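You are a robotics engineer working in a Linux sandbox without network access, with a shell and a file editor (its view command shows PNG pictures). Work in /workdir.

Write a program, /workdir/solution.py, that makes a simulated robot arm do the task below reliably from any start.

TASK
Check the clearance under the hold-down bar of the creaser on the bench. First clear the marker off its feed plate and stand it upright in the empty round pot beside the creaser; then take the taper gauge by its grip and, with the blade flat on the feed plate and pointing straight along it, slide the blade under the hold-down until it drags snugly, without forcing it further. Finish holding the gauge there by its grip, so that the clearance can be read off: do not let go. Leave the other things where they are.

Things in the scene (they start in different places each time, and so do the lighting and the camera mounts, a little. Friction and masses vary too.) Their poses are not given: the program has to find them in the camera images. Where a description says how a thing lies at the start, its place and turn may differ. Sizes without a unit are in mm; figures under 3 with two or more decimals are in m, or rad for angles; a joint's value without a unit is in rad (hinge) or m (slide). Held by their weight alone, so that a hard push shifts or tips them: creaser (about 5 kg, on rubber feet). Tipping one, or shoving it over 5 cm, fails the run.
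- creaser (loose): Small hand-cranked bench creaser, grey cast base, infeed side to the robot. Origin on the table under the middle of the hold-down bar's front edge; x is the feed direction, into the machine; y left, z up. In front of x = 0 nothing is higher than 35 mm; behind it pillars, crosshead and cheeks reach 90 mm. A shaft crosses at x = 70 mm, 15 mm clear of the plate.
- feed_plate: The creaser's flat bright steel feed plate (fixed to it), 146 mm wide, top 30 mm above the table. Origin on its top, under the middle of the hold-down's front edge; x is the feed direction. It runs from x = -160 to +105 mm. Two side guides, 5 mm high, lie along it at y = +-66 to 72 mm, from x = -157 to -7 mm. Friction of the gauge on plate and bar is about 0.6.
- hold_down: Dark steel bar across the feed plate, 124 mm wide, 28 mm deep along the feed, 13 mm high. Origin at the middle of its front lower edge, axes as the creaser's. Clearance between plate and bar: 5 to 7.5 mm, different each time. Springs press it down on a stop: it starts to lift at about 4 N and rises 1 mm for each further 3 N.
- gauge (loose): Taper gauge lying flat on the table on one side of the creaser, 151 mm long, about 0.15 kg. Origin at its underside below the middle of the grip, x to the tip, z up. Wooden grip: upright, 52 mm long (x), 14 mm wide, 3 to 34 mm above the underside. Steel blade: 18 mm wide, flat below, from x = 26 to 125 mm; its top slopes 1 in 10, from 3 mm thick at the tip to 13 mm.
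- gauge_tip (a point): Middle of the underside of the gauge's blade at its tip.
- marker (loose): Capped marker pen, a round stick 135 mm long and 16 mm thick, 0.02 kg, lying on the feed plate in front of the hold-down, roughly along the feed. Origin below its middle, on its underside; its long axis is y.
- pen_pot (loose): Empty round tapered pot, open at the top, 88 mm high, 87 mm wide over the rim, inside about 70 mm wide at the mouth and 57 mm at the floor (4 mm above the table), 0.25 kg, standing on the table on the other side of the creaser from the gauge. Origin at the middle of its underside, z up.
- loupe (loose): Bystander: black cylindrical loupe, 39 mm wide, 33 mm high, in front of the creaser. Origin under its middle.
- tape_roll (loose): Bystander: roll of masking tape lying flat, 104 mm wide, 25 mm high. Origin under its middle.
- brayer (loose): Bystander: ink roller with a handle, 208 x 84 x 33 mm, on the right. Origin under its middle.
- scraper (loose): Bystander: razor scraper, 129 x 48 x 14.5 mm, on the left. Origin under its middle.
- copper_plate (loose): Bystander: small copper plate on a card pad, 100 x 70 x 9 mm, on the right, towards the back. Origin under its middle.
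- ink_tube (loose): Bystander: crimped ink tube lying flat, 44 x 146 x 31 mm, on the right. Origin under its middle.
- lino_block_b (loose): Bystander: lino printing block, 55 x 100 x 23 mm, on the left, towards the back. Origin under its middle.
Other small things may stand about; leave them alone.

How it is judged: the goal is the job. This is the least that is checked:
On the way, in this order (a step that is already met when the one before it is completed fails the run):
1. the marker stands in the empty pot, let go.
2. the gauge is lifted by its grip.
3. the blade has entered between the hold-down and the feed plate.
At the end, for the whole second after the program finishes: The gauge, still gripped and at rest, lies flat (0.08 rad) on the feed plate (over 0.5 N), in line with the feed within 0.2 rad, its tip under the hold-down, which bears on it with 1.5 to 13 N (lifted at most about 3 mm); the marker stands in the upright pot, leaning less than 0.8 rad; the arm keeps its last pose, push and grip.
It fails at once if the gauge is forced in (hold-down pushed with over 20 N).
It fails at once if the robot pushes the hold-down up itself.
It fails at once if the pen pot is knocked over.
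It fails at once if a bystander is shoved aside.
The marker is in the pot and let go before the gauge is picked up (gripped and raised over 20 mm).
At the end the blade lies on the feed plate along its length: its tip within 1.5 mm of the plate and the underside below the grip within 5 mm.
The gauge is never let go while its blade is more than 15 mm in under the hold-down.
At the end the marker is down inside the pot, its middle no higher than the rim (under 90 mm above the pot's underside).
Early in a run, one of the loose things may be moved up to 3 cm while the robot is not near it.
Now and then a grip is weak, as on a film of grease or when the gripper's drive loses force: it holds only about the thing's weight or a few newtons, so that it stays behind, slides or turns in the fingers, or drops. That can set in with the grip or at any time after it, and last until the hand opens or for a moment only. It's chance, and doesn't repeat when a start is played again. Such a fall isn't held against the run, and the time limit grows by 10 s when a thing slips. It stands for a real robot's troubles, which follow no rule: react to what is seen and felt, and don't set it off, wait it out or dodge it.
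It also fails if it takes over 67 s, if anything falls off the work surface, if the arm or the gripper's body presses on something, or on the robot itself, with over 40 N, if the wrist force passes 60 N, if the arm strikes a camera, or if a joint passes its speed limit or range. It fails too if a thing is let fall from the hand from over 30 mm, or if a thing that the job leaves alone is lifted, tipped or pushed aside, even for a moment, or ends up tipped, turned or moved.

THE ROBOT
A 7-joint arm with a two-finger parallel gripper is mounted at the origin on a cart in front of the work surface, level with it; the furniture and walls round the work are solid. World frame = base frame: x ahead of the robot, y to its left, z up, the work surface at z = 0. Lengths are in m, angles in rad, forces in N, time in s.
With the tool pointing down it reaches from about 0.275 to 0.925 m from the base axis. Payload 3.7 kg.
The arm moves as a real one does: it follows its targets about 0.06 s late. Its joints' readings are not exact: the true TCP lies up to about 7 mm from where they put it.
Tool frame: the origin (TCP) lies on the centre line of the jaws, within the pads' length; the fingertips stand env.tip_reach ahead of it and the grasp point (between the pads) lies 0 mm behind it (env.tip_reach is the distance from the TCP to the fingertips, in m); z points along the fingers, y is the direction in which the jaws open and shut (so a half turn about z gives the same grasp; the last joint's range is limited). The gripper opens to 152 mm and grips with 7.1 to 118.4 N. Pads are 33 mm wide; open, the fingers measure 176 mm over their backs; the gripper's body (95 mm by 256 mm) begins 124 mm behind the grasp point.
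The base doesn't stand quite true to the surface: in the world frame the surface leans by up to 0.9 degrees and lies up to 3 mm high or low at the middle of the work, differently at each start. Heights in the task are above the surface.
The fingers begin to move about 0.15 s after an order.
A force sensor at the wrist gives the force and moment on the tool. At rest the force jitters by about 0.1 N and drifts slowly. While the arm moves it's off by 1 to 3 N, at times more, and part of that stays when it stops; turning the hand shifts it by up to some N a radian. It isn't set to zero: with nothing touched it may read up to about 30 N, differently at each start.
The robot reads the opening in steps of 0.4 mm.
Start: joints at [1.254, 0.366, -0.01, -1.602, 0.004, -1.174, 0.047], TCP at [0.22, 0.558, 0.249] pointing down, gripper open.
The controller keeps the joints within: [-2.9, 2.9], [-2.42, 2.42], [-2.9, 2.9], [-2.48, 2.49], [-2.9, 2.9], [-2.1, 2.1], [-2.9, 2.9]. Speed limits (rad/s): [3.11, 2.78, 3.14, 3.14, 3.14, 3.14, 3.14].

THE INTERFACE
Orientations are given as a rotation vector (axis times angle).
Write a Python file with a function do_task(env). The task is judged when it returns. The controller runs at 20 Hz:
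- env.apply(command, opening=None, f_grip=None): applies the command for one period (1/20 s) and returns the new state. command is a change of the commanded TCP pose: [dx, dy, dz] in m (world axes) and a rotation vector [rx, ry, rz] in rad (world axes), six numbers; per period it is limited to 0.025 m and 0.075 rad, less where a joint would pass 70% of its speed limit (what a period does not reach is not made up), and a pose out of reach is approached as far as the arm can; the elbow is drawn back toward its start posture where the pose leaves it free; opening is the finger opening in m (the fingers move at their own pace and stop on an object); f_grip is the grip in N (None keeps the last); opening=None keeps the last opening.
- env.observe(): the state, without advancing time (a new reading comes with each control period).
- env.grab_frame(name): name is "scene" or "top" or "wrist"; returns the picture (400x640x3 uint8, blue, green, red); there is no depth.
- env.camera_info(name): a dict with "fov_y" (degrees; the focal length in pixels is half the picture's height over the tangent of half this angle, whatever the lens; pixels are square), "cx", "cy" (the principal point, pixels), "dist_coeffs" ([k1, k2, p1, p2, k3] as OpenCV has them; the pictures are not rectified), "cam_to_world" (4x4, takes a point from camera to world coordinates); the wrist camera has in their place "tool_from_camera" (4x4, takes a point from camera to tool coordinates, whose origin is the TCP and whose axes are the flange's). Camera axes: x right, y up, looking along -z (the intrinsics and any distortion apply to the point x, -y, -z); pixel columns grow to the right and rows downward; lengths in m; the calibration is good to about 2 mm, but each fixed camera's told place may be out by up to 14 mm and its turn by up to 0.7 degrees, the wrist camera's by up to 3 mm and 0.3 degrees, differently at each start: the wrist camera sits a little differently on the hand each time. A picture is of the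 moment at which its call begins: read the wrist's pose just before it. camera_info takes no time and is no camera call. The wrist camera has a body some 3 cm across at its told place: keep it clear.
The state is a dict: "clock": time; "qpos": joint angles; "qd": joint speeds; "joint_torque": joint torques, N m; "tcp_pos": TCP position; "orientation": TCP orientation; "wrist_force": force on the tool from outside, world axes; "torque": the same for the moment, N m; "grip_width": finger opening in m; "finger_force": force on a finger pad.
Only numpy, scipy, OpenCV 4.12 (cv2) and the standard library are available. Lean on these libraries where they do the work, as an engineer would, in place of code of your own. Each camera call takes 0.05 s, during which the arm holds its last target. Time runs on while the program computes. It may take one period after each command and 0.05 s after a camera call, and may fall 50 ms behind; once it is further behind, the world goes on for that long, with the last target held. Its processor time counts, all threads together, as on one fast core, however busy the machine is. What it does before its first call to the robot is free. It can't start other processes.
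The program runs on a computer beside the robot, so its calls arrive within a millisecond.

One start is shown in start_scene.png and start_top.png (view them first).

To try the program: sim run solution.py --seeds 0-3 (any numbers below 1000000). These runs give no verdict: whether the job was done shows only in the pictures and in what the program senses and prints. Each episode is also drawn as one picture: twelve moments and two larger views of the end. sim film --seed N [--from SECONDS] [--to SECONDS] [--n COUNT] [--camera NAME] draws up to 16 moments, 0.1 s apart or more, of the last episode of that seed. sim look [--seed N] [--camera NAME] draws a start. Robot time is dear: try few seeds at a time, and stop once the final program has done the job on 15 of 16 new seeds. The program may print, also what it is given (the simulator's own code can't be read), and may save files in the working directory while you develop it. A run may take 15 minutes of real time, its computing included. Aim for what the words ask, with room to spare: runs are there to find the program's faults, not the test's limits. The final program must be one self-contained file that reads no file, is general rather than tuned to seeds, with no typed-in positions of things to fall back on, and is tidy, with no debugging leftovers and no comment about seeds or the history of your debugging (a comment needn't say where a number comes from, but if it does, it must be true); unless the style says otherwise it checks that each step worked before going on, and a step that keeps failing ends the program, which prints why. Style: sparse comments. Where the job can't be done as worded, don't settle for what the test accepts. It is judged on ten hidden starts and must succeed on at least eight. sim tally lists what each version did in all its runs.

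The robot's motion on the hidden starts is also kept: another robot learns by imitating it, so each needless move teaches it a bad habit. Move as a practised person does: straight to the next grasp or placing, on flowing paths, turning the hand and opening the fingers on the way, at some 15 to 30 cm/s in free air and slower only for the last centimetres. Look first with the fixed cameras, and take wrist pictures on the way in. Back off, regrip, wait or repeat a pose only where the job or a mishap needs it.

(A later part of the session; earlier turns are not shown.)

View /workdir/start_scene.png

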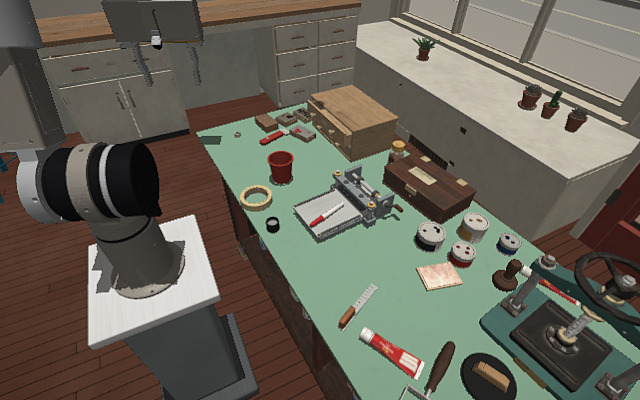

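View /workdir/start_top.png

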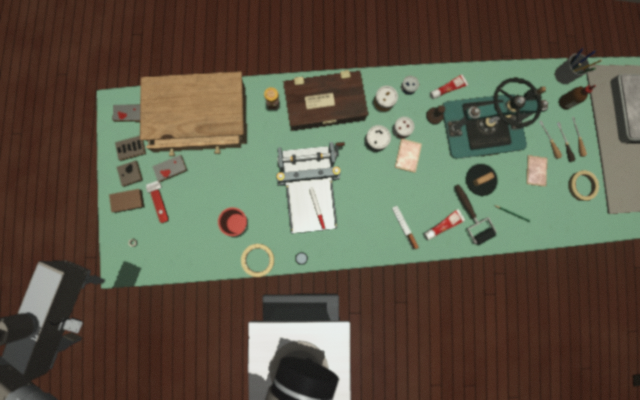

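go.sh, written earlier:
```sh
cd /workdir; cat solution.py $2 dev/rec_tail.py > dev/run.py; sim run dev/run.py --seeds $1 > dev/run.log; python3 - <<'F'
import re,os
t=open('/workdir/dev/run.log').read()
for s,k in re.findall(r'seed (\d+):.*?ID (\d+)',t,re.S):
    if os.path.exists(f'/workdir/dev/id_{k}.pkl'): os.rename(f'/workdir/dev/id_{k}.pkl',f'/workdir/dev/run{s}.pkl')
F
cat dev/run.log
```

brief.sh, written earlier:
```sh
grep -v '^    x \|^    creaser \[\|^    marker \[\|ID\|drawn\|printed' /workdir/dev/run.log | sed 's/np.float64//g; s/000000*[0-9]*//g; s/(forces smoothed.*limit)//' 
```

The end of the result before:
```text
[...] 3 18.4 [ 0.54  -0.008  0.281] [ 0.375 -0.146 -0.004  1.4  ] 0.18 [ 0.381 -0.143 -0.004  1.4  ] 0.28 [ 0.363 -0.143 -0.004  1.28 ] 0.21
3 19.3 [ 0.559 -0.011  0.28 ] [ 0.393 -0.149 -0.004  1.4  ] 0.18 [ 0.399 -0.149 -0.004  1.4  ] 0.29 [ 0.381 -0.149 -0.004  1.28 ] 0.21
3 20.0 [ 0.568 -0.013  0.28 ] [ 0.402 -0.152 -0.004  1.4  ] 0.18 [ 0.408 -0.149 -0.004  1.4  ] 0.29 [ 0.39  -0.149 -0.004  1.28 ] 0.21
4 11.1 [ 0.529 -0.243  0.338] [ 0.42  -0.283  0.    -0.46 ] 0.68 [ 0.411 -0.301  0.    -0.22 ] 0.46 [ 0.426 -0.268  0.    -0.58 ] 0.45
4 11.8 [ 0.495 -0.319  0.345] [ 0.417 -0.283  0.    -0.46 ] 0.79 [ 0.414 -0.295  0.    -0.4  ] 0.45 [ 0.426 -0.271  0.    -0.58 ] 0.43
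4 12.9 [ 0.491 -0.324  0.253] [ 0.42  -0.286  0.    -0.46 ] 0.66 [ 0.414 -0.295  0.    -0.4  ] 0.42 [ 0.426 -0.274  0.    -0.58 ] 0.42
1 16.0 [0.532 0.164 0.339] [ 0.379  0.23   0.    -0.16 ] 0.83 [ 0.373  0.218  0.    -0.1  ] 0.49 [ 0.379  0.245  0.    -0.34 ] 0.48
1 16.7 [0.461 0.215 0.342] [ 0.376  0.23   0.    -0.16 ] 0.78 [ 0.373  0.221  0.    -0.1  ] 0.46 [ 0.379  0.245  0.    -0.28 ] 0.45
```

```bash
cd /workdir && wc -l solution.py && sed -n 1,470p solution.py
```

```bash
cd /workdir && sed -n 470,1000p solution.py
```

```bash
cd /workdir && cat dev/go.sh dev/brief.sh dev/mkinj.py dev/rec_tail.py dev/ed.py dev/show.py; sim tally
```

```text
938 solution.py
"""Stand the marker in the pot, then slide the taper gauge under the creaser's hold-down.

A thing's pose is (x, y, z of the surface under it, yaw); the hand's is (x, y, z, yaw, tilt),
where a positive tilt swings the fingers towards the yaw direction.
"""
from collections import deque

import cv2
import numpy as np
from scipy.optimize import least_squares
from scipy.spatial.transform import Rotation

cv2.setNumThreads(1)

DT = 0.05
PLATE_TOP = 0.030
GUIDE_SCREWS = np.array([[x, y, 0.036] for x in (-0.013, -0.151) for y in (0.069, -0.069)])
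MARKER_LENGTH, MARKER_RADIUS, CAP_LENGTH = 0.135, 0.0075, 0.046
POT_HEIGHT, POT_RADIUS, RIM_INSIDE, POT_FLOOR = 0.088, 0.0435, 0.037, 0.004
GAUGE_TIP = 0.125
PAD_HALF = 0.0165
SHOULDER, WRIST_TO_TCP = np.array([0.0, 0.0, 0.303]), 0.399
JOINT_RANGE = np.array([2.9, 2.42, 2.9, 2.48, 2.9, 2.1, 2.9])
JOINT_SPEED = np.array([3.11, 2.78, 3.14, 3.14, 3.14, 3.14, 3.14])
TABLE_BGR = np.array([0.84, 1.0, 0.75])


class Failure(Exception):
    """The job cannot go on."""


class Mishap(Exception):
    """A step went wrong and can be tried again."""


def wrap(angle):
    return (angle + np.pi) % (2 * np.pi) - np.pi


def soft(x, low, high):
    return np.clip((x - low) / (high - low), 0.0, 1.0)


def heading(yaw):
    return np.array([np.cos(yaw), np.sin(yaw), 0.0])


def turn(yaw):
    c, s = np.cos(yaw), np.sin(yaw)
    return np.array([[c, -s, 0.0], [s, c, 0.0], [0.0, 0.0, 1.0]])


def to_world(pose, points):
    return np.asarray(points) @ turn(pose[3]).T + pose[:3]


def to_local(pose, points):
    return (np.asarray(points) - pose[:3]) @ turn(pose[3])


def hand_rotation(yaw, tilt):
    return Rotation.from_euler("ZYX", [yaw, -tilt, np.pi])


def raised(pose, height):
    return pose + np.array([0, 0, height, 0, 0])


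# ---------------------------------------------------------------- seeing

def colour_share(bgr, name):
    """How far pixels are of the named colour, 0 to 1."""
    b, g, r = bgr[..., 0], bgr[..., 1], bgr[..., 2]
    if name == "steel":
        high, low = np.maximum(np.maximum(b, g), r), np.minimum(np.minimum(b, g), r)
        return 1 - soft((high - low) / (high + 20), 0.09, 0.19)
    if name == "lit red":
        return soft(r - g, 40.0, 160.0)
    warm = (r - b) / (r + 8)
    hue = (g - b) / (np.abs(r - b) + 4)
    if name == "red":
        return soft(warm, 0.15, 0.4) * (1 - soft(hue, 0.14, 0.32))
    if name == "wood":
        return soft(warm, 0.25, 0.5) * soft(hue, 0.15, 0.3) * (1 - soft(hue, 0.65, 0.85))
    return soft(warm, 0.2, 0.45) * soft(hue, 0.45, 0.6) * (1 - soft(hue, 1.0, 1.3))


class View:
    """One calibrated picture, read with its tint and glare taken out."""

    def __init__(self, image, info, state):
        self.image = image
        self.focal = image.shape[0] / 2 / np.tan(np.radians(info["fov_y"]) / 2)
        self.centre = np.array([info["cx"], info["cy"]])
        self.distortion = np.asarray(info["dist_coeffs"])
        self.clear = np.full(image.shape[:2], 255, np.uint8)
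        self.tool = np.eye(4)
        self.tool[:3, :3] = Rotation.from_rotvec(state["orientation"]).as_matrix()
        self.tool[:3, 3] = state["tcp_pos"]
        if "tool_from_camera" in info:
            self.pose = self.tool @ np.asarray(info["tool_from_camera"])
            self.mask_gripper(state["grip_width"] / 2)
        else:
            self.pose = np.asarray(info["cam_to_world"])
        self.eye = self.pose[:3, 3]
        pixels = image[::8, ::8].reshape(-1, 3).astype(np.float32)
        table = pixels[(pixels[:, 1] > 1.15 * pixels[:, 2]) & (pixels[:, 1] > 1.05 * pixels[:, 0])
                       & (pixels[:, 1] > 50)]
        tint = np.median(table / table[:, 1:2], axis=0) if len(table) > 100 else TABLE_BGR
        gain = TABLE_BGR / tint
        gain[1] = (gain[0] * gain[2]) ** 0.25
        mean = pixels.mean(axis=0)
        self.gain = gain.astype(np.float32)
        self.glare = (0.7 * mean * min(np.percentile((pixels / mean).min(axis=1), 0.3), 0.35)).astype(np.float32)

    def from_tool(self, points):
        return np.asarray(points) @ self.tool[:3, :3].T + self.tool[:3, 3]

    def mask(self, tool_points):
        outline = cv2.convexHull(self.project(self.from_tool(tool_points)).astype(np.int32))
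        cv2.fillConvexPoly(self.clear, outline, 0)

    def mask_gripper(self, half):
        for side in (1, -1):
            self.mask([[x, side * (half + y), z] for x in (-0.019, 0.019)
                       for y, z in ((-0.001, 0.013), (0.012, 0.013), (0.024, -0.07), (-0.001, -0.07))])
        self.clear[int(self.project(self.from_tool([0.026, 0, -0.124]))[1]):] = 0

    def project(self, points):
        c = (points - self.pose[:3, 3]) @ self.pose[:3, :3]
        depth = np.maximum(-c[..., 2], 1e-3)
        x, y = c[..., 0] / depth, -c[..., 1] / depth
        k1, k2, p1, p2, k3 = self.distortion
        r2 = np.minimum(x * x + y * y, 2.0)
        k = 1 + r2 * (k1 + r2 * (k2 + r2 * k3))
        u = x * k + 2 * p1 * x * y + p2 * (r2 + 2 * x * x)
        v = y * k + 2 * p2 * x * y + p1 * (r2 + 2 * y * y)
        return np.stack([u, v], -1) * self.focal + self.centre

    def read(self, pixels):
        """Colours at a 2-D array of pixels, and whether each is in clear view."""
        pixels = np.clip(pixels, -50, 2000).astype(np.float32)
        bgr = np.maximum(cv2.remap(self.image, pixels, None, cv2.INTER_LINEAR) - self.glare, 0) * self.gain
        return bgr, cv2.remap(self.clear, pixels, None, cv2.INTER_LINEAR) > 250

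    def sample(self, points):
        return self.read(self.project(points))


def box(x0, x1, half):
    return lambda x, y, res: np.clip(np.minimum(x - x0, x1 - x) / res + 0.5, 0, 1) * np.clip(
        (half - np.abs(y)) / res + 0.5, 0, 1)


def disc(radius, cx=0.0, cy=0.0):
    return lambda x, y, res: np.clip((radius - np.hypot(x - cx, np.abs(y) - cy)) / res + 0.5, 0, 1)


def shifted(shape, offset):
    return lambda x, y, res: shape(x, y - offset(x), res)


def ring(inner, outer):
    return lambda *grid: disc(outer)(*grid) - disc(inner)(*grid)


# A model is its half extent and its layers: (colour, height, patch, patch with its surround).
CREASER = (0.185, [("steel", PLATE_TOP, box(-0.160, -0.01, 0.073), box(-0.18, -0.01, 0.093)),
                   ("brass", 0.076, disc(0.012, 0.014, 0.087), disc(0.024, 0.014, 0.087))])
MARKER = (0.150, [("red", 0.009, box(0.0, CAP_LENGTH, 0.008), box(-0.012, CAP_LENGTH + 0.02, 0.02)),
                  ("steel", 0.009, box(CAP_LENGTH, MARKER_LENGTH, 0.008), box(0.0, MARKER_LENGTH, 0.008))])
POT = (0.060, [("red", POT_HEIGHT, disc(POT_RADIUS), disc(0.056))])
RIM = (0.054, [("lit red", POT_HEIGHT - 0.001, ring(RIM_INSIDE, POT_RADIUS), ring(0.029, 0.05))])
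GAUGE = (0.140, [("wood", 0.030, box(-0.026, 0.026, 0.007), box(-0.038, 0.038, 0.021)),
                 ("steel", 0.007, box(0.030, GAUGE_TIP, 0.009), box(0.030, GAUGE_TIP + 0.012, 0.021))])
GRIP = (0.045, GAUGE[1][:1])
TOPPLED = {side: (0.140, [
    ("wood", 0.016, *[shifted(box(-0.026 - m, 0.026 + m, 0.0155 + m), lambda x, s=side: s * 0.0185) for m in (0, 0.012)]),
    ("steel", 0.014, *[shifted(box(0.03, 0.11, half), lambda x, s=side: s * (0.008 - 0.05 * x)) for half in (0.004, 0.016)])])
    for side in (1, -1)}  # by the side to which the grip points; origin on the underside
LONE_CAP = (0.070, [MARKER[1][0], ("red", 0.009, box(0.01, 0.036, 0.005), box(-0.02, CAP_LENGTH + 0.02, 0.014))])


def match(view, model, pose, reach, turns, res):
    """Best pose of a model within reach of the given one, and its score (1 is perfect)."""
    extent, layers = model
    half, shift = int(extent / res), int(reach / res)
    size = cv2.getOptimalDFTSize(2 * (half + shift) + 1)
    ys, xs = np.meshgrid(*[(np.arange(size) - half - shift) * res] * 2)
    ty, tx = np.meshgrid(*[np.arange(-half, half + 1) * res] * 2)
    maps = []
    for colour, height, patch, surround in layers:
        grid = np.dstack([xs + pose[0], ys + pose[1], np.full_like(xs, pose[2] + height)])
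        bgr, clear = view.sample(grid)
        share = np.where(clear, colour_share(bgr, colour), 0.3)
        inside = patch(tx, ty, res)
        outside = np.clip(surround(tx, ty, res) - inside, 0, 1)
        template = inside / inside.sum() - outside / outside.sum()
        maps.append((cv2.dft(share.astype(np.float32)), template.astype(np.float32)))
    best_score, best = -np.inf, pose
    for yaw in pose[3] + np.atleast_1d(turns):
        spin = cv2.getRotationMatrix2D((half, half), np.degrees(yaw), 1.0)
        spectrum = sum(cv2.mulSpectrums(share, cv2.dft(cv2.warpAffine(template, spin, (size, size))), 0, conjB=True)
                       for share, template in maps)
        score = cv2.idft(spectrum, flags=cv2.DFT_SCALE | cv2.DFT_REAL_OUTPUT)
        _, peak, _, (j, i) = cv2.minMaxLoc(score[:2 * shift + 1, :2 * shift + 1])
        if peak > best_score:
            best_score = peak
            best = np.array([pose[0] + (i - shift) * res, pose[1] + (j - shift) * res, pose[2], wrap(yaw)])
    return best, best_score / len(layers)


def spread(half, step):
    return np.arange(-half, half + step / 2, step)


def fit_pose(residuals, pose, height_weight):
    """Refine a pose on residuals in pixels, with a weak hold on its height and yaw."""
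    def cost(p):
        return np.r_[residuals(p), height_weight * (p[2] - pose[2]), p[3] - pose[3]]
    return least_squares(cost, pose, loss="cauchy", f_scale=0.7, x_scale=[1, 1, 1, 10], max_nfev=12).x


def fit_outline(view, pose, outline, free_height=False):
    """Fit (point, outward normal) pairs to the nearby rises in green minus red."""
    points, normals = np.array(outline, float).transpose(1, 0, 2)
    steps = spread(5.0, 0.5)
    for height_weight in (2000.0, *[150.0 if free_height else 2000.0] * 2):
        pixels = view.project(to_world(pose, points))
        across = view.project(to_world(pose, points + 0.001 * normals)) - pixels
        across /= np.linalg.norm(across, axis=1, keepdims=True)
        bgr, clear = view.read(pixels[:, None] + steps[:, None] * across[:, None])
        profile = bgr[..., 1] - bgr[..., 2]
        slope = cv2.GaussianBlur(profile[:, 2:] - profile[:, :-2], (5, 1), 1.2)
        good = clear.all(axis=1) & (slope.max(axis=1) > 2.5)
        if good.mean() < 0.4:
            break
        weight = np.clip(slope - 0.5 * slope.max(axis=1, keepdims=True), 0, None)[good]
        edges = pixels[good] + (weight @ steps[1:-1] / weight.sum(axis=1))[:, None] * across[good]
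        fit = fit_pose(lambda p: ((view.project(to_world(p, points[good])) - edges) * across[good]).sum(axis=1),
                       pose, height_weight)
        if np.abs(fit - pose)[:3].max() < 0.022:
            pose = fit
    return pose


def see_creaser(view, guess, reach):
    pose, score = match(view, CREASER, guess, reach, spread(0.15, 0.05), 0.004)
    if score < 0.3:
        return None
    for radius in (8, 4):
        window = np.dstack(np.meshgrid(*[np.arange(-radius, radius + 1.0)] * 2))
        found, screws = [], []
        for screw, pixel in zip(GUIDE_SCREWS, np.round(view.project(to_world(pose, GUIDE_SCREWS)))):
            bgr, clear = view.read(pixel + window)
            gold = (bgr[..., 2] - bgr[..., 0]) * (bgr[..., 2] > bgr[..., 1]) * (bgr[..., 1] > bgr[..., 0] + 5)
            if clear[radius, radius] and gold.max() > 14:
                weight = np.clip(gold - 0.35 * gold.max(), 0, None)
                found.append(pixel + np.tensordot(weight, window, 2) / weight.sum())
                screws.append(screw)
        if len(found) < 2:
            break
        pose = fit_pose(lambda p: (view.project(to_world(p, screws)) - found).ravel(), pose, 40.0)
    return pose


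def sides(xs, half, height):
    return [([x, s * half, height(x)], [0, s, 0]) for x in xs for s in (1, -1)]


def end(x, height, direction):
    return [([x, y, height], [direction, 0, 0]) for y in np.linspace(-0.004, 0.004, 5)]


def see_marker(view, guess, reach):
    pose, score = match(view, MARKER, guess, reach, spread(0.3, 0.1), 0.003)
    if score < 0.5:
        return None
    outline = [([x, s * (0.0056 + 0.05 * x), MARKER_RADIUS], [0, s, 0])
               for x in np.linspace(0.004, 0.042, 14) for s in (1, -1)]
    return fit_outline(view, pose, outline + end(CAP_LENGTH, 0.015, 1))


def see_pot(view, guess, reach):
    offset = view.eye - guess[:3]
    rise = POT_HEIGHT / offset[2]
    foot, foot_radius = np.hypot(*offset[:2]) * rise, 0.031 * (1 - rise)

    def silhouette(margin):
        discs = [disc(POT_RADIUS + margin)] + [disc(0.039 + t * (foot_radius - 0.039) + margin, t * foot)
                                               for t in np.linspace(0.2, 1, 5)]
        return lambda *grid: np.max([d(*grid) for d in discs], axis=0)

    model = (max(0.06, foot + 0.04), [("red", POT_HEIGHT, silhouette(0.0), silhouette(0.012))])
    pose, score = match(view, model, np.r_[guess[:3], np.arctan2(offset[1], offset[0])], reach, 0.0, 0.003)
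    pose, _ = match(view, RIM, pose, 0.018, 0.0, 0.0015)
    rim = [(heading(a) * radius + [0, 0, POT_HEIGHT - 0.001], sense * heading(a))
           for a in spread(np.pi, 0.12) for radius, sense in ((POT_RADIUS, 1), (RIM_INSIDE, -1))]
    clear = view.sample(to_world(pose, [[point for point, _ in rim]]))[1]
    if score < 0.4 or clear.mean() < 0.55:
        return None
    return fit_outline(view, pose, rim, free_height=True)


def see_gauge(view, guess, reach):
    pose, score = match(view, GAUGE, guess, reach, spread(0.3, 0.06), 0.003)
    if score < 0.45:
        return None
    blade = sides(np.linspace(0.035, 0.12, 14), 0.009, lambda x: 0.003 + 0.1 * (GAUGE_TIP - x))
    ends_clear = view.sample(to_world(pose, [[[GAUGE_TIP + 0.008, 0, 0], [-0.033, 0, 0.032]]]))[1].all()
    return fit_outline(view, pose, blade + end(GAUGE_TIP, 0.003, 1) + end(-0.026, 0.032, -1), ends_clear)


def see_grip(view, guess, reach):
    """The gauge by its grip alone: on the feed plate the blade hardly shows."""
    pose, score = match(view, GRIP, guess, reach, spread(0.3, 0.05), 0.002)
    if score < 0.45:
        return None
    outline = sides(np.linspace(-0.02, 0.02, 12), 0.007, lambda x: 0.031)
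    return fit_outline(view, pose, outline + end(0.0265, 0.014, 1) + end(-0.026, 0.032, -1))


def find_marker(view, near):
    """The marker lying anywhere in view: its pose and score."""
    pose, _ = match(view, LONE_CAP, near, 0.42, spread(1.5, 0.15), 0.004)
    centre = to_world(pose, [CAP_LENGTH / 2, 0, 0])
    along, across = np.meshgrid(np.linspace(0.055, 0.125, 15), [-0.015, 0.0, 0.015])
    options = []
    for yaw in (pose[3], pose[3] + np.pi):
        guess = np.r_[centre - CAP_LENGTH / 2 * heading(yaw), yaw]
        found, score = match(view, MARKER, guess, 0.01, spread(0.3, 0.05), 0.002)
        left, body, right = np.log(view.sample(to_world(found, np.dstack([along, across, 0 * along + 0.009])))[0] + 10)
        contrast = np.median(np.minimum(np.abs(body - left).sum(axis=1), np.abs(body - right).sum(axis=1)))
        options.append((score + 0.3 * min(contrast, 0.5), score, found))
    _, score, found = max(options, key=lambda option: option[0])
    return found, score


def marker_in_pot(view, pot):
    """Whether the white body shows in the pot's mouth or, from the side, the cap above its rim."""
    offset = pot[:3] + [0, 0, POT_HEIGHT] - view.eye
    facing = np.r_[pot[:3], np.arctan2(offset[1], offset[0])]
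    if -offset[2] < 0.35 * np.hypot(*offset[:2]):
        y, z = np.meshgrid(spread(0.064, 0.002), np.arange(0.106, 0.146, 0.002))
        bgr, clear = view.sample(to_world(facing, np.dstack([0 * y, y, z])))
        if (colour_share(bgr, "red") * clear).sum() > 12:
            return True
    x, y = np.meshgrid(*[spread(0.032, 0.002)] * 2)
    bgr, clear = view.sample(to_world(facing, np.dstack([x, y, 0 * x + POT_HEIGHT])))
    mouth = clear & (np.hypot(x, y) < 0.032)
    return 25 < (colour_share(bgr, "steel") * mouth).sum() < 0.5 * mouth.sum()


def run_end(share, positions):
    """Where the leading run of a colour ends."""
    return positions[np.argmax(np.cumsum(share - 0.5))]


def centre_strip(view, depth, xs):
    """Mean colours along the tool's x axis, at a depth along its z axis."""
    x, y = np.meshgrid(xs, np.linspace(-0.002, 0.002, 5))
    return view.sample(view.from_tool(np.dstack([x, y, 0 * x + depth])))[0].mean(axis=0)


def marker_in_hand(view, pivot, angle, length):
    """The held marker's angle from the tool's x axis and its length beyond the pivot."""
    def row(x, z):
        return view.project(view.from_tool(np.stack([x, 0 * x, z + 0 * x], -1)))[..., 1]

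    xs = np.arange(0.0, 0.15, 0.0005)
    bgr = centre_strip(view, 0.0, xs)
    cap_end = run_end(colour_share(bgr, "red") * (xs < 0.05), xs)
    beyond = xs > cap_end + 0.002
    body_end = run_end(colour_share(bgr, "steel")[beyond], xs[beyond])
    angles, lengths = np.meshgrid(np.arange(-0.3, 1.6, 0.02), np.arange(0.098, 0.136, 0.001))
    cos, sin = np.cos(angles), np.sin(angles)
    miss = sum((row(pivot[0] + along * cos + MARKER_RADIUS * sin, pivot[2] + along * sin - MARKER_RADIUS * cos)
                - row(seen, 0.0)) ** 2
               for along, seen in ((lengths - MARKER_LENGTH + CAP_LENGTH, cap_end), (lengths, body_end)))
    best = np.unravel_index(np.argmin(miss), miss.shape)
    if angles[best] < angle - 0.15:  # gravity does not turn it this way: something grey lies behind it
        return angle, length
    return (angles[best] if angles[best] > angle + 0.2 else angle), lengths[best]


def gauge_in_hand(view):
    """Where along the tool's x axis the grip's front and the blade's tip appear."""
    near = np.arange(-0.024, 0.05, 0.00025)
    blue, _, red = centre_strip(view, 0.009, near).T
    front = near[(red - blue) / (red + 8) > 0.25].max(initial=near[0])
    far = np.arange(front + 0.002, 0.16, 0.00025)
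    return front, run_end(colour_share(centre_strip(view, 0.019, far), "steel"), far)


# ---------------------------------------------------------------- moving

METRIC = np.array([1.0, 1.0, 1.0, 0.23, 0.23])
ACCELERATION = 0.8


def rounded(points, radius):
    """A polyline with its corners replaced by parabolas."""
    t = np.linspace(0, 1, 12)[:, None]
    path = [points[:1]]
    for before, corner, after in zip(points, points[1:], points[2:]):
        a, b = [corner + (p - corner) * min(0.5, radius / (np.linalg.norm((p - corner) * METRIC) + 1e-9))
                for p in (before, after)]
        path.append((1 - t) ** 2 * a + 2 * t * (1 - t) * corner + t ** 2 * b)
    return np.vstack(path + [points[-1:]])


class Arm:
    def __init__(self, env):
        self.env = env
        self.state = env.observe()
        self.sent = self.state["tcp_pos"].copy(), Rotation.from_rotvec(self.state["orientation"])
        self.pose = self.measured()
        self.opening, self.grip_force = None, None
        self.rest = np.array(self.state["wrist_force"])
        self.stride = np.zeros(5)
        self.limited = False
        self.forces = deque(maxlen=24)

    def measured(self):
        x_axis = Rotation.from_rotvec(self.state["orientation"]).apply([1, 0, 0])
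        return np.r_[self.state["tcp_pos"], np.arctan2(x_axis[1], x_axis[0]), np.arcsin(x_axis[2])]

    def jolt(self):
        """The force that has come up lately; the sensor's own offset drifts."""
        return self.state["wrist_force"] - self.rest

    def look(self, camera="wrist"):
        self.state = self.env.observe()
        return View(self.env.grab_frame(camera), self.env.camera_info(camera), self.state)

    def step(self, pose):
        self.rest += 0.15 * self.jolt()
        position, rotation = pose[:3].copy(), hand_rotation(*pose[3:])
        command = np.r_[position - self.sent[0], (rotation * self.sent[1].inv()).as_rotvec()]
        self.state = self.env.apply(command, self.opening, self.grip_force)
        self.forces.append(self.state["wrist_force"])
        self.stride, self.pose, self.sent = pose - self.pose, pose.copy(), (position, rotation)
        self.limited |= bool((np.abs(self.state["qpos"]) > JOINT_RANGE - 0.02).any()
                             or (np.abs(self.state["qd"]) > 0.66 * JOINT_SPEED).any())

    def wait(self, periods):
        for _ in range(periods):
            self.step(self.pose)

    def brake(self):
        for _ in range(3):
            self.step(self.pose + 0.5 * self.stride)

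    def resync(self):
        """At a joint's limit the controller drops part of a command: carry on from where the arm is."""
        if self.limited:
            self.wait(6)
            pose = self.measured()
            pose[3] = self.pose[3] + wrap(pose[3] - self.pose[3])
            self.pose, self.sent = pose, (pose[:3].copy(), Rotation.from_rotvec(self.state["orientation"]))
            self.limited = False

    def travel(self, route, radius=0.05, top_speed=0.27, end_speed=0.012, ease=0.25):
        """Follow route(), which may change on the way; yields the distance left after each period."""
        start, speed, progress = self.pose.copy(), 0.0, 0.0
        ahead, points = np.array(route()), np.array(route())
        while True:
            target = np.array(route())
            ahead += 0.4 * (target - ahead)
            points += 0.4 * (ahead - points)
```

```text
            points += 0.4 * (ahead - points)
            path = rounded(np.vstack([start, points]), radius)
            legs = np.diff(path, axis=0) * METRIC
            lengths = np.linalg.norm(legs, axis=1) + 1e-9
            distance, index = np.r_[0, np.cumsum(lengths)], np.arange(len(path))
            here = np.interp(progress, index, distance)
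            bend = np.linalg.norm(np.diff(legs / lengths[:, None], axis=0), axis=1) + 1e-6
            corner = ACCELERATION * np.maximum(np.minimum(lengths[1:], lengths[:-1]), 0.001) / bend
            gap = distance[1:-1] - here
            allowed = np.sqrt((corner + 2 * ACCELERATION * gap)[gap >= 0].min(initial=1.0))
            speed = min(top_speed, speed + ACCELERATION * DT, allowed, end_speed + (distance[-1] - here) / ease)
            here = min(here + speed * DT, distance[-1])
            progress = np.interp(here, distance, index)
            self.step(np.array([np.interp(progress, index, column) for column in path.T]))
            yield distance[-1] - here
            if here == distance[-1] and np.abs(target - points).max() < 0.0005:
                return

    def move(self, *points, **options):
        for _ in self.travel(lambda: points, **options):
            pass

    def close(self, force):
        """Close the fingers and return the width they stop at."""
        self.opening, self.grip_force = 0.0, force
        widths = []
        while len(widths) < 30:
            self.step(self.pose)
            widths.append(self.state["grip_width"])
            if len(widths) > 5 and widths[-2] - widths[-1] < 0.0006:
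                break
        return widths[-1]

    def release(self, opening):
        self.opening = opening
        for _ in range(20):
            self.step(self.pose)
            if self.state["grip_width"] > opening - 0.008:
                break


# ---------------------------------------------------------------- the job

TRIES = 4
LATE_CORRECTION = np.array([0.013, 0.013, 0.013, 0.15, 0.15])  # more than this and the descent starts afresh
MARKER_HOLD = 0.025  # from the cap's end
STEEPEST_TILT = 1.2  # keeps the wrist camera above the creaser
GAUGE_HOLD = np.array([0.003, 0.0, 0.022])
CARRY_HEIGHT = 0.056
NOSE_DOWN = 0.022
LANDING_X, LANDING_HEIGHT = -0.054, 0.006
FIRM_GRIP, LIGHT_GRIP = 40.0, 15.0  # held lightly, a thing yields to what it touches
FRICTION = 0.6
HEEL_FORCE, DRAG_FORCE, MOST_DRAG = 6.5, 3.0, 12.0
SNUG_DEPTH = 0.006  # past the first drag


class Job:
    def __init__(self, env):
        self.arm = Arm(env)
        self.tip_reach = env.tip_reach
        self.top = top = self.arm.look("top")
        middle = np.array([0.5, 0.0, 0.0, 0.0])  # of the arm's reach
        self.creaser = self.need("creaser", match(top, CREASER, middle, 0.3, spread(0.56, 0.07), 0.005), 0.25)
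        on_plate = np.r_[to_world(self.creaser, [-0.15, 0, PLATE_TOP]), self.creaser[3]]
        self.marker = self.need("marker", match(top, MARKER, on_plate, 0.07, spread(0.6, 0.1), 0.003), 0.4)
        self.pot = self.need("pot", match(top, POT, middle, 0.55, 0.0, 0.004), 0.35)
        self.gauge = self.need("gauge", match(top, GAUGE, middle, 0.48, spread(0.96, 0.08), 0.004), 0.4)
        self.pivot, self.angle, self.length = None, None, None
        self.hold, self.seat = None, None
        self.tip_gap = 0.0035

    @staticmethod
    def need(name, found, least):
        if found[1] < least:
            raise Failure(f"cannot find the {name}")
        return found[0]

    def update(self, name, see, view, reach=0.06):
        pose = see(view, getattr(self, name), reach)
        if pose is not None:
            setattr(self, name, pose)
        print(name, np.round(pose, 4) if pose is not None else None, round(self.arm.state["clock"], 2))  # DEV
        return pose is not None

    def on_plate(self, pose):
        """Whether the middle of the marker or the gauge, or of what the hand holds, is over the feed plate."""
        x, y, _ = to_local(self.creaser, to_world(pose, [0.055, 0, 0]))
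        return -0.165 < x < 0.0 and abs(y) < 0.073

    def reachable_yaw(self, pose):
        bearing = np.arctan2(pose[1], pose[0])
        turned = wrap(pose[3] - bearing)
        if abs(turned) > 2.6:
            turned = np.copysign(2.6, turned if abs(self.arm.pose[3] - bearing) < 1.0 else self.arm.pose[3] - bearing)
        return bearing + turned

    def check_held(self, name):
        if self.arm.state["grip_width"] < 0.007:
            raise Mishap(f"the {name} is not in the fingers")

    def approach(self, name, aim, hover, looks, observe, via=(), watch=None, **options):
        """Go down to aim() from above, looking at the given distances from it on the way."""
        arm = self.arm
        for _ in range(3):
            goal, due = aim(), list(looks)
            for period, left in enumerate(arm.travel(lambda: [*via, raised(goal, hover), goal], **options)):
                if watch:
                    watch(period)
                if left < 0.012 and arm.jolt()[2] > 3.0:
                    print("touch", left)  # DEV
                    arm.move(raised(arm.pose, arm.measured()[2] - arm.pose[2] + 0.001), end_speed=0.04)
                    return
                if period > 5 and np.linalg.norm(arm.jolt()) > 12.0:
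                    print("bump", left)  # DEV
                    arm.move(raised(arm.pose, 0.05), end_speed=0.1)
                    break
                if due and left < due[0]:
                    due = [distance for distance in due if distance <= left]
                    before, seen, goal = goal, observe(arm.look()), aim()
                    if not due and (not seen or arm.limited or np.abs((goal - before) / LATE_CORRECTION).max() > 1):
                        print("redo", seen, arm.limited, goal - before)  # DEV
                        arm.brake()
                        break
            else:
                return
            arm.move(raised(goal, hover), end_speed=0.05)
            arm.resync()
            via, looks = (), [np.inf]
        raise Mishap(f"cannot line up with the {name}")

    def rise_to_look(self, height, sideways=0.0):
        arm = self.arm
        x, y, z, yaw, _ = arm.pose
        z = max(z, self.creaser[2] + height)
        above = np.array([max(x, 0.38), y + sideways, z, np.clip(yaw, -0.8, 0.8), 0.0])
        arm.move(raised(arm.pose, z - arm.pose[2]), above, end_speed=0.05)
        arm.resync()

    # ------------------------------------------------------------ marker

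    def marker_grasp(self):
        """The hand at the cap, leaning back as far as the elbow allows."""
        point, yaw = to_world(self.marker, [MARKER_HOLD, 0, 0]), self.reachable_yaw(self.marker)
        for tilt in np.arange(0.22, 0.0, -0.01):
            position = point + [0, 0, self.tip_reach * np.cos(tilt) + PAD_HALF * np.sin(tilt) + self.tip_gap]
            wrist = position - hand_rotation(yaw, tilt).apply([0, 0, WRIST_TO_TCP])
            if np.linalg.norm(wrist - SHOULDER) > 0.355:
                break
        return np.r_[position, yaw, tilt]

    def pick_marker(self):
        arm, views = self.arm, []

        def observe(view):
            views.append(view)
            self.update("creaser", see_creaser, view)
            self.marker[2] = self.creaser[2] + self.on_plate(self.marker) * PLATE_TOP
            return self.update("marker", see_marker, view)

        arm.opening = 0.038
        self.approach("marker", self.marker_grasp, 0.1, [0.26, 0.09], observe)
        self.update("pot", see_pot, views[-1])
        width = arm.close(LIGHT_GRIP)
        print("width", width, arm.measured() - arm.pose)  # DEV
        if not 0.009 < width < 0.02:
            self.tip_gap = max(self.tip_gap - 0.002, 0.0)
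            raise Mishap("the fingers missed the marker")
        tilt = arm.pose[4]
        self.pivot = (arm.measured()[2] - self.marker[2] - MARKER_RADIUS) * np.array([-np.sin(tilt), 0, np.cos(tilt)])
        self.angle, self.length = tilt, MARKER_LENGTH - MARKER_HOLD

    def marker_end(self):
        return self.pivot + self.length * np.array([np.cos(self.angle), 0, np.sin(self.angle)])

    def pot_pose(self):
        """The hand with the marker's end just off the pot's floor, reaching in from the creaser's side."""
        tilt = min(np.pi / 2 - self.angle, STEEPEST_TILT)
        reach, back, wrist_reach = np.hypot(*self.pot[:2]), WRIST_TO_TCP * np.sin(STEEPEST_TILT), 0.5
        swing = np.arccos(np.clip((reach ** 2 + back ** 2 - wrist_reach ** 2) / (2 * reach * back), -1, 0.7))
        side = np.sign(to_local(self.creaser, self.pot[:3])[1])
        yaw = np.arctan2(self.pot[1], self.pot[0]) + side * (swing - np.pi)
        lean = np.pi / 2 - self.angle - tilt
        foot = self.pot[:3] + 0.03 * np.tan(lean) * heading(yaw) + [0, 0, POT_FLOOR + 0.005]
        return np.r_[foot - hand_rotation(yaw, -tilt).apply(self.marker_end()), yaw, -tilt]

    def place_marker(self):
        arm, sightings = self.arm, []

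        def observe(view):
            self.angle, self.length = marker_in_hand(view, self.pivot, self.angle, self.length)
            print("in hand", round(self.angle, 2), round(self.length, 3))  # DEV
            view.mask([point + [x, y, 0] for point in (self.pivot, self.marker_end())
                       for x in (-0.003, 0.003) for y in (-0.011, 0.011)])
            sightings.append(self.update("pot", see_pot, view))
            return any(sightings)

        height = 0.14 if self.on_plate(self.marker) else 0.2
        lift = raised(arm.pose, self.creaser[2] + height - arm.pose[2])
        self.approach("pot", self.pot_pose, 0.13, [0.4, 0.27, 0.135], observe, via=[lift],
                      watch=lambda period: self.check_held("marker"), radius=0.04, ease=0.3)
        arm.release(0.042)

    def seek_marker(self):
        """Find the marker after a mishap; True if it is in the pot."""
        arm = self.arm
        arm.brake()
        if 0.007 < arm.state["grip_width"] < 0.02 and arm.pose[2] > self.marker[2] + 0.04:
            raise Failure("cannot bring the held marker to the pot")
        arm.release(0.038)
        if np.linalg.norm(arm.pose[:2] - self.marker[:2]) < 0.05 and see_marker(arm.look(), self.marker, 0.03) is not None:
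            return False
        for sideways in (0.0, -np.copysign(0.25, arm.pose[1]), np.copysign(0.4, arm.pose[1])):
            self.rise_to_look(0.22, sideways)
            wrist = arm.look()
            if self.update("pot", see_pot, wrist) and marker_in_pot(wrist, self.pot):
                return True
            for view in (wrist, arm.look("top")):
                pose, score = find_marker(view, np.array([0.55, arm.pose[1], self.creaser[2], 0.0]))
                print("find", pose, score)  # DEV
                if score > 0.68:
                    self.marker = pose
                    return False
        raise Failure("cannot find the marker")

    # ------------------------------------------------------------ gauge

    def gauge_grasp(self):
        return np.r_[to_world(self.gauge, GAUGE_HOLD), self.reachable_yaw(self.gauge), 0.0]

    def pick_gauge(self, via=(), watch=None):
        arm = self.arm

        def observe(view):
            return self.update("gauge", see_grip if self.on_plate(self.gauge) else see_gauge, view)

        arm.opening = 0.042
        offset = arm.pose - self.gauge_grasp()
        hover = 0.105 if np.hypot(*offset[:2]) > 0.02 else max(offset[2], 0.002)
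        self.approach("gauge", self.gauge_grasp, hover, [0.22, 0.08], observe, via, watch)
        width = arm.close(LIGHT_GRIP)
        self.hold = to_local(self.gauge, arm.measured()[:3])
        self.seat = gauge_in_hand(arm.look())
        print("width", width, "seat", self.seat, self.hold)  # DEV
        if not 0.011 < width < 0.0165:
            raise Mishap("the fingers are not on the gauge's grip")

    def feed_pose(self, x, height, pitch=NOSE_DOWN, y=0.0):
        """The hand with the gauge's tip at the given place over the feed plate."""
        length = GAUGE_TIP - self.hold[0]
        point = [x - length, y, PLATE_TOP + height + self.hold[2] + pitch * length]
        return np.r_[to_world(self.creaser, point), self.creaser[3], -pitch]

    def gauge_below_hand(self, z):
        pose = self.arm.measured()
        return np.r_[pose[:2] - self.hold[0] * heading(pose[3])[:2], z, pose[3]]

    def tip_on_plate(self):
        return to_local(self.creaser, to_world(self.gauge_below_hand(0.0), [GAUGE_TIP, 0, 0]))

    def carry_gauge(self):
        arm, start = self.arm, self.arm.pose.copy()
        tip_x, tip_y, _ = self.tip_on_plate()
        side, from_plate = np.sign(tip_y), self.on_plate(self.gauge)
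        lift = raised(start, 0.016 if from_plate else CARRY_HEIGHT)
        skirt = tip_x > -0.03 and abs(tip_y) > 0.16
        droop = 0.0

        def route():
            height = CARRY_HEIGHT - PLATE_TOP + droop
            beside = [self.feed_pose(-0.045, height, y=side * 0.14)] if skirt else []
            over = [] if from_plate else [self.feed_pose(LANDING_X - 0.016, height - 0.003, y=side * 0.055)]
            return [lift, *beside, *over, self.feed_pose(LANDING_X - 0.014, LANDING_HEIGHT + 0.007),
                    self.feed_pose(LANDING_X, LANDING_HEIGHT)]

        crossing, looked = from_plate, -20
        for period, left in enumerate(arm.travel(route, radius=0.035, end_speed=0.025)):
            self.check_held("gauge")
            weak = arm.state["finger_force"] < 0.5 * arm.grip_force
            arm.grip_force = FIRM_GRIP if period > 2 and left > 0.04 else LIGHT_GRIP
            if period > 8 and np.linalg.norm(arm.jolt()) > 12.0:
                arm.move(raised(arm.pose - 5 * arm.stride, 0.01), end_speed=0.05)
                self.set_gauge_down(start)
                raise Mishap("the gauge struck something")
            near = abs(self.tip_on_plate()[1]) < 0.14 and period > 6
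            if not crossing and (near or weak or period == 6 or (period == looked + 12 and abs(self.tip_on_plate()[1]) > 0.2)):
                view, looked = arm.look(), period
                front, tip = gauge_in_hand(view)
                droop = max(droop, 2.6 * (self.seat[1] - tip))
                print("seat", front, tip, droop, weak)  # DEV
                if weak or abs(front - self.seat[0]) > 0.006 or droop > (0.008 if period <= 6 else 0.025):
                    arm.brake()
                    self.set_gauge_down(start)
                    raise Mishap("the gauge slipped in the fingers")
                if near:
                    crossing = True
                    self.update("creaser", see_creaser, view, 0.04)
        arm.resync()

    def table_is_free(self, pose):
        x, y = np.meshgrid(np.arange(-0.05, 0.17, 0.005), spread(0.045, 0.005))
        bgr = self.top.sample(to_world(pose, np.dstack([x, y, 0 * x])))[0]
        return (bgr[..., 1] > 1.12 * bgr[..., 2]).mean() > 0.99

    def set_gauge_down(self, start):
        """Lay the gauge on the nearest free spot on the way back to where it was picked up."""
        arm = self.arm
        if self.on_plate(arm.pose) and abs(self.tip_on_plate()[1]) < 0.05:
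            spot = self.feed_pose(-0.035, 0.0, 0.0)
        else:
            back = [np.r_[arm.pose[:2], start[2], arm.pose[3], 0.0] * (1 - t) + start * t for t in np.linspace(0, 1, 20)]
            spot = next((p for p in back if self.table_is_free(np.r_[p[:2], 0.0, p[3]])), start)
        above = raised(spot, arm.pose[2] - spot[2])
        for left in arm.travel(lambda: [above, raised(spot, -0.002)], radius=0.015, top_speed=0.2, ease=0.35):
            if -arm.stride[2] > np.hypot(*arm.stride[:2]):
                arm.grip_force = 10.0
            if left < 0.03 and arm.jolt()[2] > 6.0:
                break

    def slide_gauge(self):
        """Land the blade tip first, flatten it, and feed it in until it drags; returns the tip's depth."""
        arm = self.arm
        arm.grip_force = LIGHT_GRIP
        in_air = np.median(arm.forces, axis=0)

        def push_and_lift():
            along, _, up = (arm.state["wrist_force"] - in_air) @ turn(self.creaser[3])
            return -along - FRICTION * up, up

        x, height, pitch = LANDING_X, LANDING_HEIGHT, NOSE_DOWN
        pushes, idle_push, feeble = [], 0.0, 0
        flat, first_drag, slip, next_look = False, None, 0.0, 0.004
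        while True:
            self.check_held("gauge")
            reached = self.tip_on_plate()[0]
            tip = reached - slip
            push, up = push_and_lift()
            pushes.append(push)
            if tip < 0.008:
                idle_push = np.median(pushes[-25:])
            drag = min(pushes[-2:]) - idle_push
            print(f"x {x*1e3:.1f} tip {tip*1e3:.1f} h {height*1e3:.1f} {(arm.measured()[2]-arm.pose[2])*1e3:.1f} p {pitch:.3f}", round(up, 1), round(drag, 1), flat)  # DEV

            pressed = up > HEEL_FORCE
            if pressed:  # the flat underside bears down stiffly: ease it up about the tip
                pitch += 0.003 if flat else 0.004
                flat = True
            elif flat:
                height -= 0.0002 * DT
            else:
                height -= (0.004 if up > 1.5 or height < -0.001 else 0.009) * DT
            if height < -0.014 or pitch > NOSE_DOWN + 0.08:
                raise Mishap("the gauge does not settle on the feed plate")

            feeble = feeble + 1 if arm.state["finger_force"] < 0.5 * LIGHT_GRIP else 0
            if feeble > 4 and first_drag is None:
                raise Mishap("the grip has lost its force")
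            if first_drag is None and drag > DRAG_FORCE and not pressed:
                if tip < 0.008:
                    raise Mishap("the blade caught on the hold-down's edge")
                first_drag = tip
            snug = first_drag is not None and (tip > first_drag + SNUG_DEPTH or (drag > MOST_DRAG and not pressed))
            if snug or reached > next_look:
                arm.wait(3 if snug else 0)
                next_look, slipped = reached + 0.018, self.seat[0] - gauge_in_hand(arm.look())[0]
                print("slip", slipped, push_and_lift(), idle_push)  # DEV
                if slipped > slip + 0.007 or slipped > 0.012:
                    raise Mishap("the gauge slides back in the fingers")
                if slipped > slip + 0.002:
                    slip = slipped
                elif snug and push_and_lift()[0] - idle_push > DRAG_FORCE:
                    return tip
                elif snug:
                    first_drag = None
            if tip > 0.062:
                raise Mishap("the hold-down does not bear on the blade")
            x += (0.024 if first_drag is None else 0.014) * (1.0 if flat or tip < -0.008 else 0.15) * DT
            arm.step(self.feed_pose(x, height, pitch))

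    def withdraw_gauge(self):
        """Draw the blade clear of the hold-down, so that the fingers may open."""
        arm = self.arm
        arm.grip_force = 60.0
        for _ in range(8):
            slip = self.seat[0] - gauge_in_hand(arm.look())[0]
            depth = self.tip_on_plate()[0] - slip
            if depth < -0.008:
                return
            if slip < -0.012:
                break
            back = min(depth + 0.014, 0.012 if depth > 0.015 else 0.03)
            arm.move(arm.pose + np.r_[-back * heading(self.creaser[3]) + [0, 0, 0.0003], 0, 0], end_speed=0.03)
        raise Failure("the gauge is stuck under the hold-down")

    def seek_gauge(self):
        """Open the fingers and find the gauge again."""
        arm = self.arm
        arm.brake()
        if self.hold is not None:
            on_plate = self.on_plate(arm.pose)
            self.gauge = self.gauge_below_hand(self.creaser[2] + PLATE_TOP if on_plate else self.gauge[2])
            if 0.007 < arm.state["grip_width"] < 0.02 and on_plate:
                self.withdraw_gauge()
                self.gauge = self.gauge_below_hand(self.gauge[2])
        self.hold = None
        arm.release(0.042)
        if self.update("gauge", see_grip if self.on_plate(self.gauge) else see_gauge, arm.look(), 0.03):
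            return
        for sideways in (0.0, -np.copysign(0.2, arm.pose[1])):
            self.rise_to_look(0.16, sideways)
            view = arm.look()
            pose, score = match(view, GAUGE, np.r_[self.gauge[:2], self.creaser[2], 0.0], 0.2, spread(3.1, 0.1), 0.004)
            print("find", pose, score)  # DEV
            if score > 0.55:
                self.gauge = pose
                return
            middle = np.r_[to_world(self.creaser, [-0.09, 0, PLATE_TOP]), self.creaser[3]]
            pose, score = match(view, GRIP, middle, 0.09, spread(1.5, 0.1), 0.002)
            print("find", pose, score)  # DEV
            if score > 0.55 and self.on_plate(pose):
                self.gauge = pose
                return
        raise Failure("cannot find the gauge lying flat")

    # ------------------------------------------------------------ sequence

    def clear_marker(self):
        """Put the marker in the pot and, if it is seen there while leaving, go on to grip the gauge."""
        arm = self.arm

        def watch(period):
            if period == 7 and not self.stowed:
                self.stowed = marker_in_pot(arm.look(), self.pot)
                if not self.stowed:
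                    raise Mishap("the marker is not in the pot")

        self.pick_marker()
        self.place_marker()
        away = arm.pose + np.r_[0.06 * heading(arm.pose[3]) + [0, 0, 0.035], 0, 0]
        self.pick_gauge([away], watch)

    def run(self):
        self.stowed, mishaps = False, {False: 0, True: 0}
        while True:
            try:
                if self.stowed:
                    self.pick_gauge()
                else:
                    self.clear_marker()
                self.carry_gauge()
                depth = self.slide_gauge()
                print(f"The gauge drags snugly with its tip {depth * 1000:.0f} mm in.")
                return
            except Mishap as mishap:
                print(f"At {self.arm.state['clock']:.1f} s: {mishap}.")
                mishaps[self.stowed] += 1
                if mishaps[self.stowed] == TRIES:
                    raise Failure(f"{mishap}, after {TRIES} tries") from None
            if self.stowed:
                self.seek_gauge()
            else:
                self.stowed = self.seek_marker()


def do_task(env):
    try:
        Job(env).run()
    except Failure as failure:
        print(f"Stopped: {failure}.")
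```

```text
cd /workdir; cat solution.py $2 dev/rec_tail.py > dev/run.py; sim run dev/run.py --seeds $1 > dev/run.log; python3 - <<'F'
import re,os
t=open('/workdir/dev/run.log').read()
for s,k in re.findall(r'seed (\d+):.*?ID (\d+)',t,re.S):
    if os.path.exists(f'/workdir/dev/id_{k}.pkl'): os.rename(f'/workdir/dev/id_{k}.pkl',f'/workdir/dev/run{s}.pkl')
F
cat dev/run.log
grep -v '^    x \|^    creaser \[\|^    marker \[\|ID\|drawn\|printed' /workdir/dev/run.log | sed 's/np.float64//g; s/000000*[0-9]*//g; s/(forces smoothed.*limit)//' 
import sys,pickle
# seed:grasp number:delay:periods:opening offset
plan={}
for a in sys.argv[1:]:
    sd,g,d,n,off=a.split(':');k=int(abs(pickle.load(open(f'/workdir/dev/start{sd}.pkl','rb'))['top_i']['cam_to_world'][0][3])*1e6);plan[k]=(int(g),float(d),int(n),float(off))
open('/workdir/dev/inj.py','w').write(f'''
PLAN={plan}
H=dict(n=0,t=None,on=False,left=None,w=0,act=False)
def HOOK(env,o,log):
    g,d,n,off=PLAN[int(abs(env.camera_info('top')['cam_to_world'][0][3])*1e6)];s=env.observe()
    if o==0 and s['finger_force']>5 and not H['on']: H.update(on=True,n=H['n']+1,t=s['clock'])
    if o: 
        H['on']=False
        if H['left'] is not None: H['left']=0
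    if H['n']==g and H['left'] is None and s['clock']>H['t']+d: H.update(left=n,w=s['grip_width']);print('INJECT',s['clock'],g,d,n,off)
    H['act']=bool(H['left'])
    if H['left']: H['left']-=1;H['tl']=s['clock'];return H['w']+off
    return o
def SPOOF(st,f):
    return dict(st,finger_force=f) if st['clock']<H.get('tl',-1)+.4 and f else st
''')

_inner = do_task
def do_task(env):
    import pickle
    np.set_printoptions(precision=4, suppress=True, linewidth=200)
    log, pics = [], []
    class P:
        tip_reach = env.tip_reach
        def observe(s): return SPOOF(env.observe(), log[-1]['f'] if log else 0) if 'SPOOF' in globals() else env.observe()
        def camera_info(s, n): return env.camera_info(n)
        def grab_frame(s, n):
            st = env.observe(); im = env.grab_frame(n); pics.append((n, st, im, env.camera_info(n))); return im
        def apply(s, c, o=None, f=None):
            o = HOOK(env, o, log) if 'HOOK' in globals() else o
            st = env.apply(c, o, f); log.append(dict(st, cmd=np.array(c), o=o, f=f)); return SPOOF(st, f) if 'SPOOF' in globals() else st
    try:
        _inner(P())
    finally:
        k = int(abs(env.camera_info('top')['cam_to_world'][0][3]) * 1e6); print('ID', k)
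        pickle.dump((log, pics), open('/workdir/dev/id_%d.pkl' % k, 'wb'))
s=open('/workdir/solution.py').read()
def rep(a,b):
    global s
    assert s.count(a)==1,(s.count(a),a)
    s=s.replace(a,b)
def save(): open('/workdir/solution.py','w').write(s)
import sys,pickle,cv2,numpy as np
log,pics=pickle.load(open(f'/workdir/dev/run{sys.argv[1]}.pkl','rb'));o=[]
for n,s,im,i in pics[1:]:
    im=im[:300].copy();cv2.putText(im,'%.2f'%s['clock'],(5,292),0,.6,(255,255,255),2);o.append(im)
while len(o)%3:o.append(o[0]*0)
cv2.imwrite('/workdir/dev/m.png',np.vstack([np.hstack(o[i:i+3]) for i in range(0,len(o),3)]))
version 1, dev/probe.py: 1 runs, on seeds 0; peak wrist force 0 N, highest fall 0 mm, largest shift of a thing to be left alone 0 mm
version 2, dev/probe.py: 16 runs, on seeds 0-15; peak wrist force 0 N, highest fall 0 mm, largest shift of a thing to be left alone 0 mm
version 3, dev/probe2.py: 1 runs, on seeds 0; peak wrist force 48 N, highest fall 0 mm, largest shift of a thing to be left alone 0 mm
version 4, dev/run.py: 2 runs, on seeds 0-1; peak wrist force 30 N, highest fall 1 mm, largest shift of a thing to be left alone 0 mm
version 5, dev/run.py: 4 runs, on seeds 2-5; peak wrist force 18 N, highest fall 4 mm, largest shift of a thing to be left alone 0 mm
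version 6, dev/run.py: 6 runs, on seeds 6-11; peak wrist force 52 N, highest fall 2 mm, largest shift of a thing to be left alone 0 mm
version 7, dev/run.py: 6 runs, on seeds 0-5; peak wrist force 62 N, highest fall 48 mm, largest shift of a thing to be left alone 0 mm
The program as it stands hasn't run.
```

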